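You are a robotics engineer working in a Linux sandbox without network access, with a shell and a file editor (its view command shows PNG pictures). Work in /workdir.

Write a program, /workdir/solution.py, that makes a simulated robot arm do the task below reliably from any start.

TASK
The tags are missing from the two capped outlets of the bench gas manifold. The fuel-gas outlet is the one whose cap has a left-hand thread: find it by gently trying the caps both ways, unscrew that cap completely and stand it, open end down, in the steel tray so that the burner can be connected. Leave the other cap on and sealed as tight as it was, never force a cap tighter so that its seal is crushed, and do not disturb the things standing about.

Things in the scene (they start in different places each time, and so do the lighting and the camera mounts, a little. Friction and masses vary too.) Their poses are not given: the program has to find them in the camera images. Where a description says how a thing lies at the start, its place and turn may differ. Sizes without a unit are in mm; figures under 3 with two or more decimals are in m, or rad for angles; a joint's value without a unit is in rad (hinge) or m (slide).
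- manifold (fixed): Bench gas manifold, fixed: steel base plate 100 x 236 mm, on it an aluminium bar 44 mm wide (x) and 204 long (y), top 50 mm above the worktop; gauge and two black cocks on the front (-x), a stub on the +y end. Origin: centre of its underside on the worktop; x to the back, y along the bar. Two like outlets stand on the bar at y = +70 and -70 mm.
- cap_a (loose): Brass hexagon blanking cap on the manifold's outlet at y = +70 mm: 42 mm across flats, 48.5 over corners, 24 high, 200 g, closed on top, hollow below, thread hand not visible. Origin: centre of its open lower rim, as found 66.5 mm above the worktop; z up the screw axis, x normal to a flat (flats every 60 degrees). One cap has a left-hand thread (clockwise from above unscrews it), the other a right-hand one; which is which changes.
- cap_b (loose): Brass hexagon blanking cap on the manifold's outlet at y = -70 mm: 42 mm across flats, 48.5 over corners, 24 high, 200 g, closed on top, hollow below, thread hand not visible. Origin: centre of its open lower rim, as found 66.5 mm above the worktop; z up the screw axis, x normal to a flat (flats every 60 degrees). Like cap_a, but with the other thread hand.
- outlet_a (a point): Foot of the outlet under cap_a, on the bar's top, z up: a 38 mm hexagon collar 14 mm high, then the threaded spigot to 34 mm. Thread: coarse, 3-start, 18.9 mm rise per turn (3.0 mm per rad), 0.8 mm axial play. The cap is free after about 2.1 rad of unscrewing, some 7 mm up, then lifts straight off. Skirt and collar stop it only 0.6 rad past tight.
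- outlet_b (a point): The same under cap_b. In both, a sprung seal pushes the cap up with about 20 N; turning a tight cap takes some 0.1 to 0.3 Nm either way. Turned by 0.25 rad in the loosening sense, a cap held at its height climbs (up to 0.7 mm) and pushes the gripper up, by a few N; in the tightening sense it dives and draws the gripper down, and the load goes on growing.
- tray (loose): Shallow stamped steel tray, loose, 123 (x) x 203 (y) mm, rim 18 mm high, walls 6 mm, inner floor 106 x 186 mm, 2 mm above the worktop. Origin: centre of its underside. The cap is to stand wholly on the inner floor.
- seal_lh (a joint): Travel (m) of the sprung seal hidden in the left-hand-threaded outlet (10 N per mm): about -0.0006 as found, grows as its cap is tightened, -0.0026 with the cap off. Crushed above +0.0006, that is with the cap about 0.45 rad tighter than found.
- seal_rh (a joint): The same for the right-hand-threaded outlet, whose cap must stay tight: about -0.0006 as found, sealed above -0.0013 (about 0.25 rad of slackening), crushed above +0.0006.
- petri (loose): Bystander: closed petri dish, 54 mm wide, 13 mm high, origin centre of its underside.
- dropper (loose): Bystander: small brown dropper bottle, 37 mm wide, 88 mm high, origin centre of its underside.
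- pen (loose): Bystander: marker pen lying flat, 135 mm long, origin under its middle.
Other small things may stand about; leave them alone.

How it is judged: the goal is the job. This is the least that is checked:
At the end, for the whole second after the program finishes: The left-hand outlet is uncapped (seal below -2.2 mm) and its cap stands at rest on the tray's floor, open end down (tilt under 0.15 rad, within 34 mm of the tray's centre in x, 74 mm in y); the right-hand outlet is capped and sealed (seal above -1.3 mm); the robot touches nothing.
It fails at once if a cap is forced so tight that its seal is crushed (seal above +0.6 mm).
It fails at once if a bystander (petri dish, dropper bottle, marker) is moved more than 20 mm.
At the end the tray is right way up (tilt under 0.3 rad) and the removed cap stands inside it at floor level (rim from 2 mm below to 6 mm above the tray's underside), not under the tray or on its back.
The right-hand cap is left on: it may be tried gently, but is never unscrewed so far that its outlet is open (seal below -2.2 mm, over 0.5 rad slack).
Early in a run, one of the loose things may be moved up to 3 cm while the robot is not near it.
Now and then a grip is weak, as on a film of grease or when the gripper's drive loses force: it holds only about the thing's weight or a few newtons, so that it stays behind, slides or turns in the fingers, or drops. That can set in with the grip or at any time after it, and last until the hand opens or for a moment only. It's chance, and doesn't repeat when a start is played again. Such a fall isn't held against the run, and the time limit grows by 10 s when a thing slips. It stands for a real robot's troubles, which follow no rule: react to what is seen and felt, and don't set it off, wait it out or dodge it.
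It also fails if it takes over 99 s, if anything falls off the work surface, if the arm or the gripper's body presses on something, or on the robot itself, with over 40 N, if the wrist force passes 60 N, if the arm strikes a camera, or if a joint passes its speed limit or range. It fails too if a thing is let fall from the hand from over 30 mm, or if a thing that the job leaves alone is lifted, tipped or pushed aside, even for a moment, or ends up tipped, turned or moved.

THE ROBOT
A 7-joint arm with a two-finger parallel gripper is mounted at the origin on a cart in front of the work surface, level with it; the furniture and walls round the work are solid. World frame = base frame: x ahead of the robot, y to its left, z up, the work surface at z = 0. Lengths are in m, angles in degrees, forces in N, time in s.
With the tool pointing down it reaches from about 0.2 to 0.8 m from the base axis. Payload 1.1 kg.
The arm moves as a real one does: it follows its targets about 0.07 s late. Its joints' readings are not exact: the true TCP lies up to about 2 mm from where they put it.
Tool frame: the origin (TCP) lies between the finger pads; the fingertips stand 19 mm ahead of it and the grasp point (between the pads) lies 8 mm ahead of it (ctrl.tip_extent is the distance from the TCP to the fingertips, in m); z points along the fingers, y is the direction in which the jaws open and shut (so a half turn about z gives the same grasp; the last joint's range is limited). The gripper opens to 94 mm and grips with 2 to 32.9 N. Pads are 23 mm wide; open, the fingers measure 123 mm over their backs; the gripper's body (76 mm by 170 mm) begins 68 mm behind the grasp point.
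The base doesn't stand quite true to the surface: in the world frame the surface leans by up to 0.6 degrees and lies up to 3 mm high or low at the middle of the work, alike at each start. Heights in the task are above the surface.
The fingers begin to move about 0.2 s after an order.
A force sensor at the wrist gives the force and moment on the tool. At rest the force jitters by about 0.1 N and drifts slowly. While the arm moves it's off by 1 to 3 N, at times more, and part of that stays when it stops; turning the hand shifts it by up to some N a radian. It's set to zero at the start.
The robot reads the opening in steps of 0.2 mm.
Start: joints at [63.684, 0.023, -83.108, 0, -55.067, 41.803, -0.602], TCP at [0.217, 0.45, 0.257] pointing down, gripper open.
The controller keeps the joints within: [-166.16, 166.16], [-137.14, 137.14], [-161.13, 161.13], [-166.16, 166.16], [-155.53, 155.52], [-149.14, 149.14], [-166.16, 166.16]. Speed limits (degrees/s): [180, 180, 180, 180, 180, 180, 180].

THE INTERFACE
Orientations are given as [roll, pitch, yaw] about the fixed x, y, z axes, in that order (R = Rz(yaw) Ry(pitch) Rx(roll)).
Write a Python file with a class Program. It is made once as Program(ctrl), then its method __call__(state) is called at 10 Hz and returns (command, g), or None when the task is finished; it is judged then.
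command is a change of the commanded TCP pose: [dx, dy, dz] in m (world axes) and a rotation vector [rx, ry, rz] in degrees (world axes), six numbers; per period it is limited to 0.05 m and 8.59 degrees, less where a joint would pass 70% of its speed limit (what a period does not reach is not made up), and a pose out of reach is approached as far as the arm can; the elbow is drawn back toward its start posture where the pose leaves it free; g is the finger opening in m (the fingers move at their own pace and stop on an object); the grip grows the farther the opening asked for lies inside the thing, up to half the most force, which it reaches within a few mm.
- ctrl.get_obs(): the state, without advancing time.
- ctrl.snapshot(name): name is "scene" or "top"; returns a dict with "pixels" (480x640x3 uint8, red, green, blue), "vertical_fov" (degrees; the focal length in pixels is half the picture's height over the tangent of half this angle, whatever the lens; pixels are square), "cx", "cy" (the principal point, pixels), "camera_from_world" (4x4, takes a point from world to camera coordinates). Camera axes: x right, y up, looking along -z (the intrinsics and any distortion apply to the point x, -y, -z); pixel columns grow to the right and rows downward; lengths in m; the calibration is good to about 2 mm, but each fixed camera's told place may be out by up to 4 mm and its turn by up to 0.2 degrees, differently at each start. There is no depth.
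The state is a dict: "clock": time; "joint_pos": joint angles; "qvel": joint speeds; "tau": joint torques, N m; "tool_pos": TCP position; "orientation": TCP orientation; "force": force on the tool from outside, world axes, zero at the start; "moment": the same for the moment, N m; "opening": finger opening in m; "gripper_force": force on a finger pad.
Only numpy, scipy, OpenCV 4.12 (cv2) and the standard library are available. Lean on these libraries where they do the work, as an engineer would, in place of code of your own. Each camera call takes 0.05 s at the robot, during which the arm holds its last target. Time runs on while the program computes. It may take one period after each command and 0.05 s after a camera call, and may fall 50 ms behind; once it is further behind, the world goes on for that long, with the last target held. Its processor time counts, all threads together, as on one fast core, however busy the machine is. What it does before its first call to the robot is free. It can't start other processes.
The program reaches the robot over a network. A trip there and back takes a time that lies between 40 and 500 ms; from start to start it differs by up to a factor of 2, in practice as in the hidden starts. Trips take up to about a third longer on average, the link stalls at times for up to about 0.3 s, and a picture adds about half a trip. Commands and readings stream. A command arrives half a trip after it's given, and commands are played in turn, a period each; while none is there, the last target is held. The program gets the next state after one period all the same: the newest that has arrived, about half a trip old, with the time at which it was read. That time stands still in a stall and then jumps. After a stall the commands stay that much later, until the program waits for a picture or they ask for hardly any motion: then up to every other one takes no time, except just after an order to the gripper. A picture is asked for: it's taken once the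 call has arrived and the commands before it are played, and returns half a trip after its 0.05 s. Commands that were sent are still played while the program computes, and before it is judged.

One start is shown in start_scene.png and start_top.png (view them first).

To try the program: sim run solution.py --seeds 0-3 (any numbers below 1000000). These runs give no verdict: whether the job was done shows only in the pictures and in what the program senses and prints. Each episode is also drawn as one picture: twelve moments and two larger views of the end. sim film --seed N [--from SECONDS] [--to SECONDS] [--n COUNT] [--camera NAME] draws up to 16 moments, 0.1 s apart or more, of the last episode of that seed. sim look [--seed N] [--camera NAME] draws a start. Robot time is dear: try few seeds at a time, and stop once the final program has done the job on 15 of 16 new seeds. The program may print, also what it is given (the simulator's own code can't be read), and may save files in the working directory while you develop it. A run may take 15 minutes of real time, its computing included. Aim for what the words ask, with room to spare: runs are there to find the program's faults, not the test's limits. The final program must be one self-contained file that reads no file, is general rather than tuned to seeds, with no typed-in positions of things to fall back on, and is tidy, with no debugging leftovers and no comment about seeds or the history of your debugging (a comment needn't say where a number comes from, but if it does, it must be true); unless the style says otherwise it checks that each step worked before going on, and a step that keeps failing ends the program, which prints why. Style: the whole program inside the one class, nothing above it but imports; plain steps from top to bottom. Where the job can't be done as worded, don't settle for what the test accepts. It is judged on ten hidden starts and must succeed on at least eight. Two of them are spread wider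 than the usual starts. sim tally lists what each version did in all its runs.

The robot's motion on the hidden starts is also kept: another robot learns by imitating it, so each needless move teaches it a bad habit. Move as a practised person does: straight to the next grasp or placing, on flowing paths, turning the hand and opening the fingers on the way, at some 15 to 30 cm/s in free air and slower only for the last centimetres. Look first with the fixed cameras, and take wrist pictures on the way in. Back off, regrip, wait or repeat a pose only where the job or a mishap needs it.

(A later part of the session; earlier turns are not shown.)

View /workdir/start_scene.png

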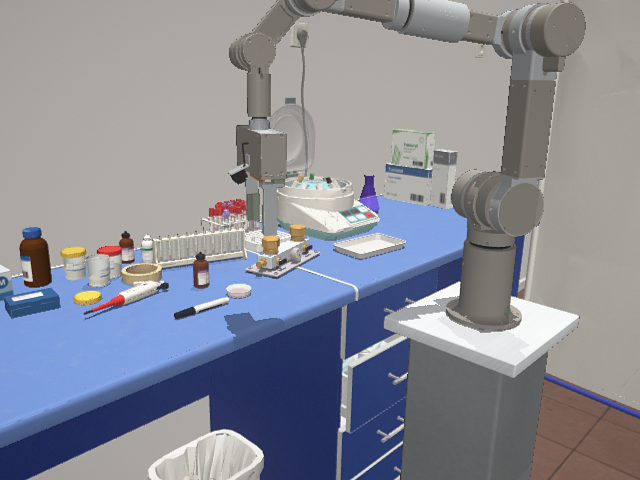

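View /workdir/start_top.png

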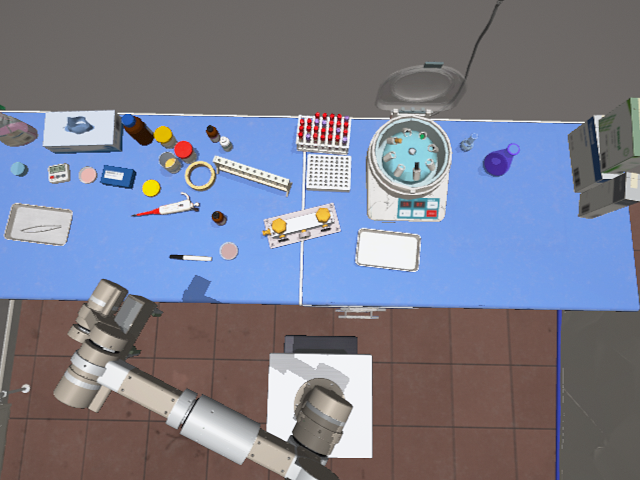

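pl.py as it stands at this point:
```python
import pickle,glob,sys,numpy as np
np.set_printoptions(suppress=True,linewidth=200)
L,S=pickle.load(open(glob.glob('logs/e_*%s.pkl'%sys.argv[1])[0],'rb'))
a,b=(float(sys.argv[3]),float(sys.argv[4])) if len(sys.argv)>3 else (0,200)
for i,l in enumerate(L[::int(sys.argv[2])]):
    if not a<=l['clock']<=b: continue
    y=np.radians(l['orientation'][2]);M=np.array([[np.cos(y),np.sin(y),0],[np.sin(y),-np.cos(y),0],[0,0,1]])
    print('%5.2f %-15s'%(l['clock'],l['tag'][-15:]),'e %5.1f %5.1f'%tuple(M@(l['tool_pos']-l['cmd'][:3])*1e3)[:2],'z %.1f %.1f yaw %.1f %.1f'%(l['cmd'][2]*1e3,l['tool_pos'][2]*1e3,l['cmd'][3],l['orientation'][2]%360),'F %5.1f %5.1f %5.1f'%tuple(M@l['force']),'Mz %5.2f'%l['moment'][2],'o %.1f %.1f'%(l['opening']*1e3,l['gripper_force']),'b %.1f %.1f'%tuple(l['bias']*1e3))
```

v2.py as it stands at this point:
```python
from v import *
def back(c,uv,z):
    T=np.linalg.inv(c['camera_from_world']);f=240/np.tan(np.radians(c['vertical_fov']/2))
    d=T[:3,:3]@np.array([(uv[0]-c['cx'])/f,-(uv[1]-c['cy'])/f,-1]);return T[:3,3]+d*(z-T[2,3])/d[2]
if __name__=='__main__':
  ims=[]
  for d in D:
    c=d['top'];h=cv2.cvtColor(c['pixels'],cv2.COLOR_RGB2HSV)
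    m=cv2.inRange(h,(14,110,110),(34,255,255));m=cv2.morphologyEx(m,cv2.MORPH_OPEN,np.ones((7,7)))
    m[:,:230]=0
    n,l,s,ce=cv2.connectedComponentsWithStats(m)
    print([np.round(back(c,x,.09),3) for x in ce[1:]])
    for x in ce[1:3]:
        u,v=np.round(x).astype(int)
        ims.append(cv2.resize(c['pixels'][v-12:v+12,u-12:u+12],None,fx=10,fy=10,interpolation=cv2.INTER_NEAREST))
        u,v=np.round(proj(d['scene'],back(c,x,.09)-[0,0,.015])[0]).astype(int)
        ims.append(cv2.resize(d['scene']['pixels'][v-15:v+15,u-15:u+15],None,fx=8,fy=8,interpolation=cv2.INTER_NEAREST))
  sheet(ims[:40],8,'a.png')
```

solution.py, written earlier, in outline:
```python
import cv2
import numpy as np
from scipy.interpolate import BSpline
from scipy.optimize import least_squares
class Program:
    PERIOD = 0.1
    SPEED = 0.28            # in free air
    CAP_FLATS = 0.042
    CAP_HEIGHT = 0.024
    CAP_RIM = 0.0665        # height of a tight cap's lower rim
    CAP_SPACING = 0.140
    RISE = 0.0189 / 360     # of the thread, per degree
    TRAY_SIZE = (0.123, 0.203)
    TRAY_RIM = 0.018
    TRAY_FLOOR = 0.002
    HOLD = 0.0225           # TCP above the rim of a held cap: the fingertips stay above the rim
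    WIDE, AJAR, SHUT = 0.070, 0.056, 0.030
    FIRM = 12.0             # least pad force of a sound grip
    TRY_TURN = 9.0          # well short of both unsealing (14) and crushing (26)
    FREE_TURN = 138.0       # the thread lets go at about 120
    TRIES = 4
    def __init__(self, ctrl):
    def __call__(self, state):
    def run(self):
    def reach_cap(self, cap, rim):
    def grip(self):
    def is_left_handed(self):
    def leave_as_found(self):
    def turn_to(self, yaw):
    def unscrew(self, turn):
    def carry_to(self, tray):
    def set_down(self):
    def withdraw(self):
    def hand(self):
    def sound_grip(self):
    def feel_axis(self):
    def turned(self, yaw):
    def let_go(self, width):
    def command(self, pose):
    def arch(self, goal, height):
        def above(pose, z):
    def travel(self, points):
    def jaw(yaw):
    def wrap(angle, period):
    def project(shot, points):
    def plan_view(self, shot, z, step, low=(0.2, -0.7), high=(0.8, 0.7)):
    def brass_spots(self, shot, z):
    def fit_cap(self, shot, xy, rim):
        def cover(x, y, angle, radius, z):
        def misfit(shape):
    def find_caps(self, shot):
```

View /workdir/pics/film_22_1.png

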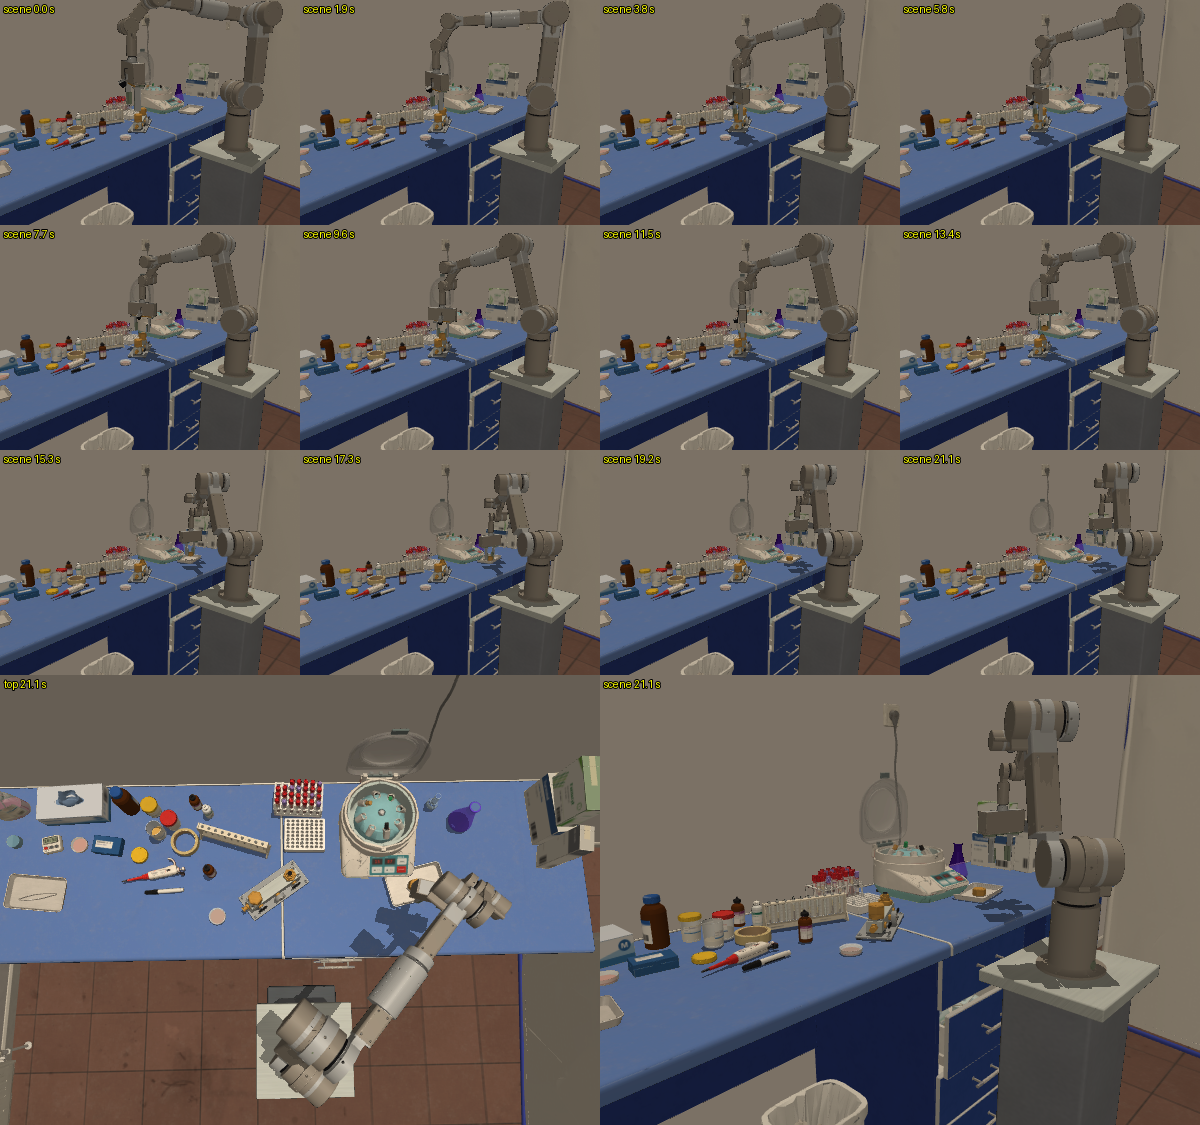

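```bash
cd /workdir; for k in 2600 2603; do python3 pl.py $k 2 8.3 17.5 | grep -v travel; echo; done; cat > v6.py <<'E'
from v2 import *
import sys
from solution import Program
ims=[]
for f in sorted(glob.glob('logs/e_*'))[-int(sys.argv[1]):]:
    L,S=pickle.load(open(f,'rb'))
    T=[s for n,s in S if n=='top']
    for s in (T+[None]*4)[:int(sys.argv[2])]:
        im=cv2.resize(s['pixels'][160:320,220:500],None,fx=1.7,fy=1.7,interpolation=cv2.INTER_CUBIC) if s else ims[0]*0
        cv2.putText(im,f[-8:-4],(5,15),0,.5,(255,0,0));ims.append(im)
sheet(ims,int(sys.argv[2]),'a.png')
E
python3 v6.py 4 3
```

View /workdir/a.png

```text
 8.36 is_left/turn_to e  -0.3  -0.0 z 89.0 89.9 yaw 252.0 250.5 F   0.8   5.0   6.6 Mz  0.00 o 42.0 16.4 b -1.0 0.4
 8.57 is_left/turn_to e  -0.0  -0.0 z 89.0 89.9 yaw 258.1 250.6 F   0.7   4.9   6.6 Mz -0.01 o 42.0 16.4 b -1.5 0.6
 8.77 is_left/turn_to e  -0.0  -0.1 z 89.0 89.9 yaw 259.6 254.1 F  -0.1   3.5   4.4 Mz -0.16 o 42.0 16.4 b -1.5 0.6
 8.94 is_left/turn_to e  -0.0  -0.0 z 89.0 89.7 yaw 259.6 258.5 F  -0.2   1.6   2.6 Mz -0.20 o 42.0 16.4 b -1.5 0.7
 9.15 is_left/turn_to e  -0.0  -0.0 z 89.0 89.6 yaw 256.0 259.4 F  -0.1   2.4   5.2 Mz -0.16 o 42.0 16.4 b -1.5 0.8
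 9.37 is_left/turn_to e  -0.0  -0.0 z 89.0 89.6 yaw 248.6 258.9 F  -0.2   2.4   5.8 Mz -0.04 o 42.0 16.4 b -1.4 0.8
 9.56 is_left/turn_to e  -0.0  -0.1 z 89.0 89.7 yaw 242.5 254.0 F   0.8   2.7  13.6 Mz  0.08 o 42.0 16.4 b -1.4 0.8
 9.76 is_left/turn_to e  -0.0  -0.2 z 89.0 89.8 yaw 241.6 246.7 F   1.6   1.8  14.1 Mz  0.08 o 42.0 16.4 b -1.5 0.4
 9.95 is_left/turn_to e  -0.0  -0.1 z 89.0 89.8 yaw 241.6 242.3 F   2.4   2.2  16.0 Mz  0.07 o 42.0 16.4 b -1.7 -0.3
10.16 unscrew         e  -0.0   0.1 z 89.6 89.8 yaw 235.6 241.8 F   2.6   2.2  16.1 Mz  0.06 o 42.0 16.4 b -1.8 -0.6
10.36 unscrew         e  -0.1   0.5 z 90.7 89.8 yaw 222.6 240.4 F   3.1   1.7  16.9 Mz  0.06 o 42.0 16.4 b -1.8 -0.7
10.57 unscrew         e  -0.1   0.8 z 91.7 89.9 yaw 208.6 231.5 F   2.9   0.1  17.7 Mz  0.07 o 42.0 16.4 b -1.8 -0.7
10.74 unscrew         e  -0.2   0.9 z 92.9 90.1 yaw 194.6 219.6 F   2.8  -1.7  20.1 Mz  0.09 o 42.0 16.4 b -1.7 -0.5
10.96 unscrew         e  -0.1   0.9 z 94.0 90.8 yaw 180.6 204.5 F   1.3  -2.8  16.8 Mz  0.11 o 42.0 16.4 b -1.6 -0.1
11.17 unscrew         e  -0.1   0.8 z 95.1 91.3 yaw 166.6 190.0 F   3.1  -3.9  16.2 Mz  0.13 o 42.0 16.4 b -1.5 0.1
11.37 unscrew         e  -0.1   1.0 z 96.1 91.9 yaw 152.6 175.9 F   0.6  -2.8  15.6 Mz  0.06 o 42.0 16.4 b -1.4 0.4
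11.53 unscrew         e  -0.1   0.6 z 97.2 92.5 yaw 138.6 164.3 F   1.7  -4.5  18.8 Mz  0.23 o 42.0 16.5 b -1.3 0.5
11.77 unscrew         e  -0.1   0.8 z 98.3 93.4 yaw 124.6 147.9 F  -1.6  -1.9  12.2 Mz  0.19 o 42.0 16.4 b -1.3 0.6
11.97 unscrew         e  -0.1   0.9 z 99.1 94.2 yaw 114.1 133.9 F  -4.5  -0.1  10.4 Mz  0.11 o 42.0 16.4 b -1.2 0.6
14.64 set_dow         e  -0.3  -0.4 z 29.1 32.6 yaw 155.0 154.9 F  -1.6  -1.2  -3.2 Mz  0.01 o 42.0 16.4 b -1.2 0.7
14.84 set_dow         e  -0.4  -0.4 z 27.7 31.2 yaw 155.0 154.9 F  -1.2  -0.8  -2.7 Mz  0.01 o 42.0 16.4 b -1.2 0.7
15.04 set_dow         e  -0.1  -0.4 z 26.3 29.5 yaw 155.0 154.9 F  -1.0  -1.0  -2.6 Mz  0.01 o 42.0 16.4 b -1.2 0.7
15.22 set_dow         e  -0.0  -0.4 z 24.9 28.1 yaw 155.0 154.9 F  -1.3  -1.0  -2.4 Mz  0.01 o 42.0 16.4 b -1.2 0.7
15.43 set_dow         e  -0.5  -0.4 z 23.5 27.3 yaw 155.0 154.9 F  -0.8  -0.7   1.3 Mz  0.00 o 42.0 16.5 b -1.2 0.7
15.63 set_dow         e  -0.8  -0.0 z 22.1 25.6 yaw 155.0 155.0 F  -1.9  -1.6   1.4 Mz  0.02 o 42.0 16.5 b -1.2 0.7
15.84 set_dow         e  -0.3   0.4 z 20.7 23.8 yaw 155.0 155.0 F  -1.5  -1.2   1.3 Mz  0.01 o 42.0 16.5 b -1.2 0.7
16.04 set_dow         e  -0.3   0.4 z 20.7 23.6 yaw 155.0 155.0 F   1.4  -1.1  14.0 Mz  0.01 o 42.0 16.5 b -1.2 0.7
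16.23 set_dow         e  -0.3   0.4 z 20.7 23.6 yaw 155.0 155.0 F   2.0  -0.9  17.7 Mz  0.02 o 42.0 16.5 b -1.2 0.7
16.40 set_dow         e  -0.3   0.4 z 20.7 23.6 yaw 155.0 155.0 F   2.1  -1.0  17.7 Mz  0.00 o 42.0 16.5 b -1.2 0.7
16.63 set_dow         e  -0.3   0.4 z 20.7 23.6 yaw 155.0 155.0 F   2.1  -1.0  17.8 Mz  0.02 o 42.0 16.5 b -1.2 0.7
16.84 set_dow/let_go  e  -0.3   0.4 z 20.7 23.6 yaw 155.0 155.0 F   2.0  -0.8  17.7 Mz  0.01 o 42.0 16.5 b -1.2 0.7
17.03 set_dow/let_go  e  -0.3   0.4 z 20.7 23.6 yaw 155.0 155.0 F   2.1  -0.9  17.8 Mz  0.00 o 42.0 16.5 b -1.2 0.7

 8.35 is_left/grip    e  -0.4   0.0 z 89.0 89.9 yaw 260.6 260.6 F   2.0   5.0   5.1 Mz  0.01 o 42.0 16.4 b 1.9 3.4
 8.55 is_left/turn_to e  -0.0   0.0 z 89.0 89.9 yaw 265.1 260.6 F   2.1   5.1   5.1 Mz  0.03 o 42.0 16.4 b 1.3 3.5
 8.74 is_left/turn_to e  -0.0  -0.1 z 89.0 89.8 yaw 269.6 262.1 F   0.8   4.2   8.1 Mz -0.11 o 42.0 16.4 b 1.3 3.5
 8.94 is_left/turn_to e  -0.0  -0.1 z 89.0 89.6 yaw 269.6 267.6 F   0.7   1.8   3.9 Mz -0.20 o 42.0 16.4 b 1.3 3.6
 9.15 is_left/turn_to e   0.0  -0.1 z 89.0 89.5 yaw 266.0 269.4 F   0.5   2.5   5.0 Mz -0.18 o 42.0 16.4 b 1.4 4.0
 9.35 is_left/turn_to e   0.0  -0.1 z 89.0 89.6 yaw 258.7 268.3 F   0.4   3.3   6.5 Mz -0.03 o 42.0 16.4 b 1.4 4.3
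 9.55 is_left/turn_to e   0.0  -0.3 z 89.0 89.7 yaw 252.6 262.4 F   1.4   2.9  13.3 Mz  0.09 o 42.0 16.4 b 1.4 4.4
 9.75 is_left/turn_to e  -0.0  -0.2 z 89.0 89.8 yaw 251.6 255.3 F   1.1   1.4  13.5 Mz  0.09 o 42.0 16.4 b 1.4 3.8
 9.94 unscrew         e  -0.0  -0.1 z 89.3 89.8 yaw 249.6 251.9 F   1.7   1.6  15.1 Mz  0.05 o 42.0 16.4 b 1.4 3.1
10.13 unscrew         e  -0.0   0.2 z 90.1 89.8 yaw 239.6 251.6 F   1.7   2.6  15.4 Mz  0.07 o 42.0 16.4 b 1.4 2.8
10.35 unscrew         e  -0.1   0.4 z 91.2 89.9 yaw 225.6 245.2 F   2.1   1.6  16.5 Mz  0.07 o 42.0 16.4 b 1.3 2.7
10.55 unscrew         e  -0.1   0.6 z 92.3 90.0 yaw 211.6 232.5 F   2.2   1.2  19.9 Mz  0.10 o 42.0 16.4 b 1.4 2.8
10.75 unscrew         e  -0.1   0.6 z 93.4 90.6 yaw 197.6 218.5 F   2.8   1.0  17.2 Mz  0.11 o 42.0 16.4 b 1.4 3.0
10.95 unscrew         e  -0.1   0.6 z 94.5 91.1 yaw 183.6 204.5 F   3.8   0.2  18.0 Mz  0.13 o 42.0 16.4 b 1.4 3.2
11.08 unscrew         e  -0.1   0.7 z 95.6 91.5 yaw 169.6 195.2 F   3.9   1.6  17.7 Mz  0.18 o 42.0 16.4 b 1.5 3.4
11.35 unscrew         e  -0.1   0.7 z 96.7 92.1 yaw 155.6 179.4 F   5.0  -1.6  20.7 Mz  0.22 o 42.0 16.5 b 1.5 3.5
11.55 unscrew         e  -0.1   0.6 z 97.8 92.7 yaw 141.6 165.5 F   4.6  -2.6  19.3 Mz  0.23 o 42.0 16.5 b 1.6 3.6
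11.74 unscrew         e  -0.1   0.7 z 98.8 93.4 yaw 127.6 152.1 F   3.8   1.8  10.5 Mz  0.16 o 42.0 16.4 b 1.6 3.7
11.93 unscrew         e  -0.0   0.5 z 99.4 94.2 yaw 122.6 138.7 F  -1.6  -4.3  16.9 Mz  0.25 o 42.0 16.5 b 1.6 3.8
14.63 set_dow         e  -0.5  -0.1 z 29.8 37.5 yaw 160.0 159.9 F   0.1  -0.9  -3.0 Mz  0.01 o 42.0 16.4 b 1.6 3.8
14.83 set_dow         e  -0.1   0.0 z 28.4 31.5 yaw 160.0 159.9 F   0.2  -1.0  -2.8 Mz  0.00 o 42.0 16.4 b 1.6 3.8
14.93 set_dow         e  -0.3  -0.0 z 27.0 31.0 yaw 160.0 159.9 F   0.1  -0.8  -2.5 Mz -0.00 o 42.0 16.4 b 1.6 3.8
15.23 set_dow         e   0.0   0.0 z 25.6 29.2 yaw 160.0 159.9 F  -0.1  -0.8  -2.7 Mz -0.00 o 42.0 16.4 b 1.6 3.8
15.41 set_dow         e  -0.2  -0.0 z 24.2 28.4 yaw 160.0 159.9 F  -0.3  -0.5  -2.6 Mz -0.01 o 42.0 16.4 b 1.6 3.8
15.63 set_dow         e   0.1  -0.4 z 22.8 26.7 yaw 160.0 159.9 F  -0.6  -0.4  -2.4 Mz  0.01 o 42.0 16.4 b 1.6 3.8
15.82 set_dow         e   0.1  -0.4 z 21.4 25.3 yaw 160.0 159.9 F  -0.7  -0.6  -2.6 Mz  0.01 o 42.0 16.4 b 1.6 3.8
16.03 set_dow         e  -0.4  -0.0 z 20.7 24.6 yaw 160.0 160.0 F   0.7  -1.4   3.3 Mz -0.01 o 42.0 16.4 b 1.6 3.8
16.23 set_dow         e  -1.1   0.2 z 20.7 24.6 yaw 160.0 160.0 F   1.6  -0.8  11.9 Mz  0.00 o 42.0 16.4 b 1.6 3.8
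16.43 set_dow         e  -1.4   0.2 z 20.7 24.5 yaw 160.0 160.0 F   2.8  -0.5  15.4 Mz -0.01 o 42.0 16.4 b 1.6 3.8
16.63 set_dow         e  -1.4   0.2 z 20.7 24.5 yaw 160.0 160.0 F   2.6  -0.5  15.4 Mz  0.00 o 42.0 16.4 b 1.6 3.8
16.82 set_dow/let_go  e  -1.4   0.2 z 20.7 24.5 yaw 160.0 160.0 F   2.6  -0.5  15.3 Mz -0.01 o 42.0 16.4 b 1.6 3.8
17.03 set_dow/let_go  e  -1.4   0.1 z 20.7 24.5 yaw 160.0 160.0 F   2.6  -0.4  15.4 Mz -0.00 o 42.0 16.4 b 1.6 3.8
17.23 set_dow/let_go  e  -1.6   0.1 z 20.7 24.3 yaw 160.0 160.0 F  -1.9  -0.9  -0.1 Mz  0.02 o 42.6 0.0 b 1.6 3.8
```

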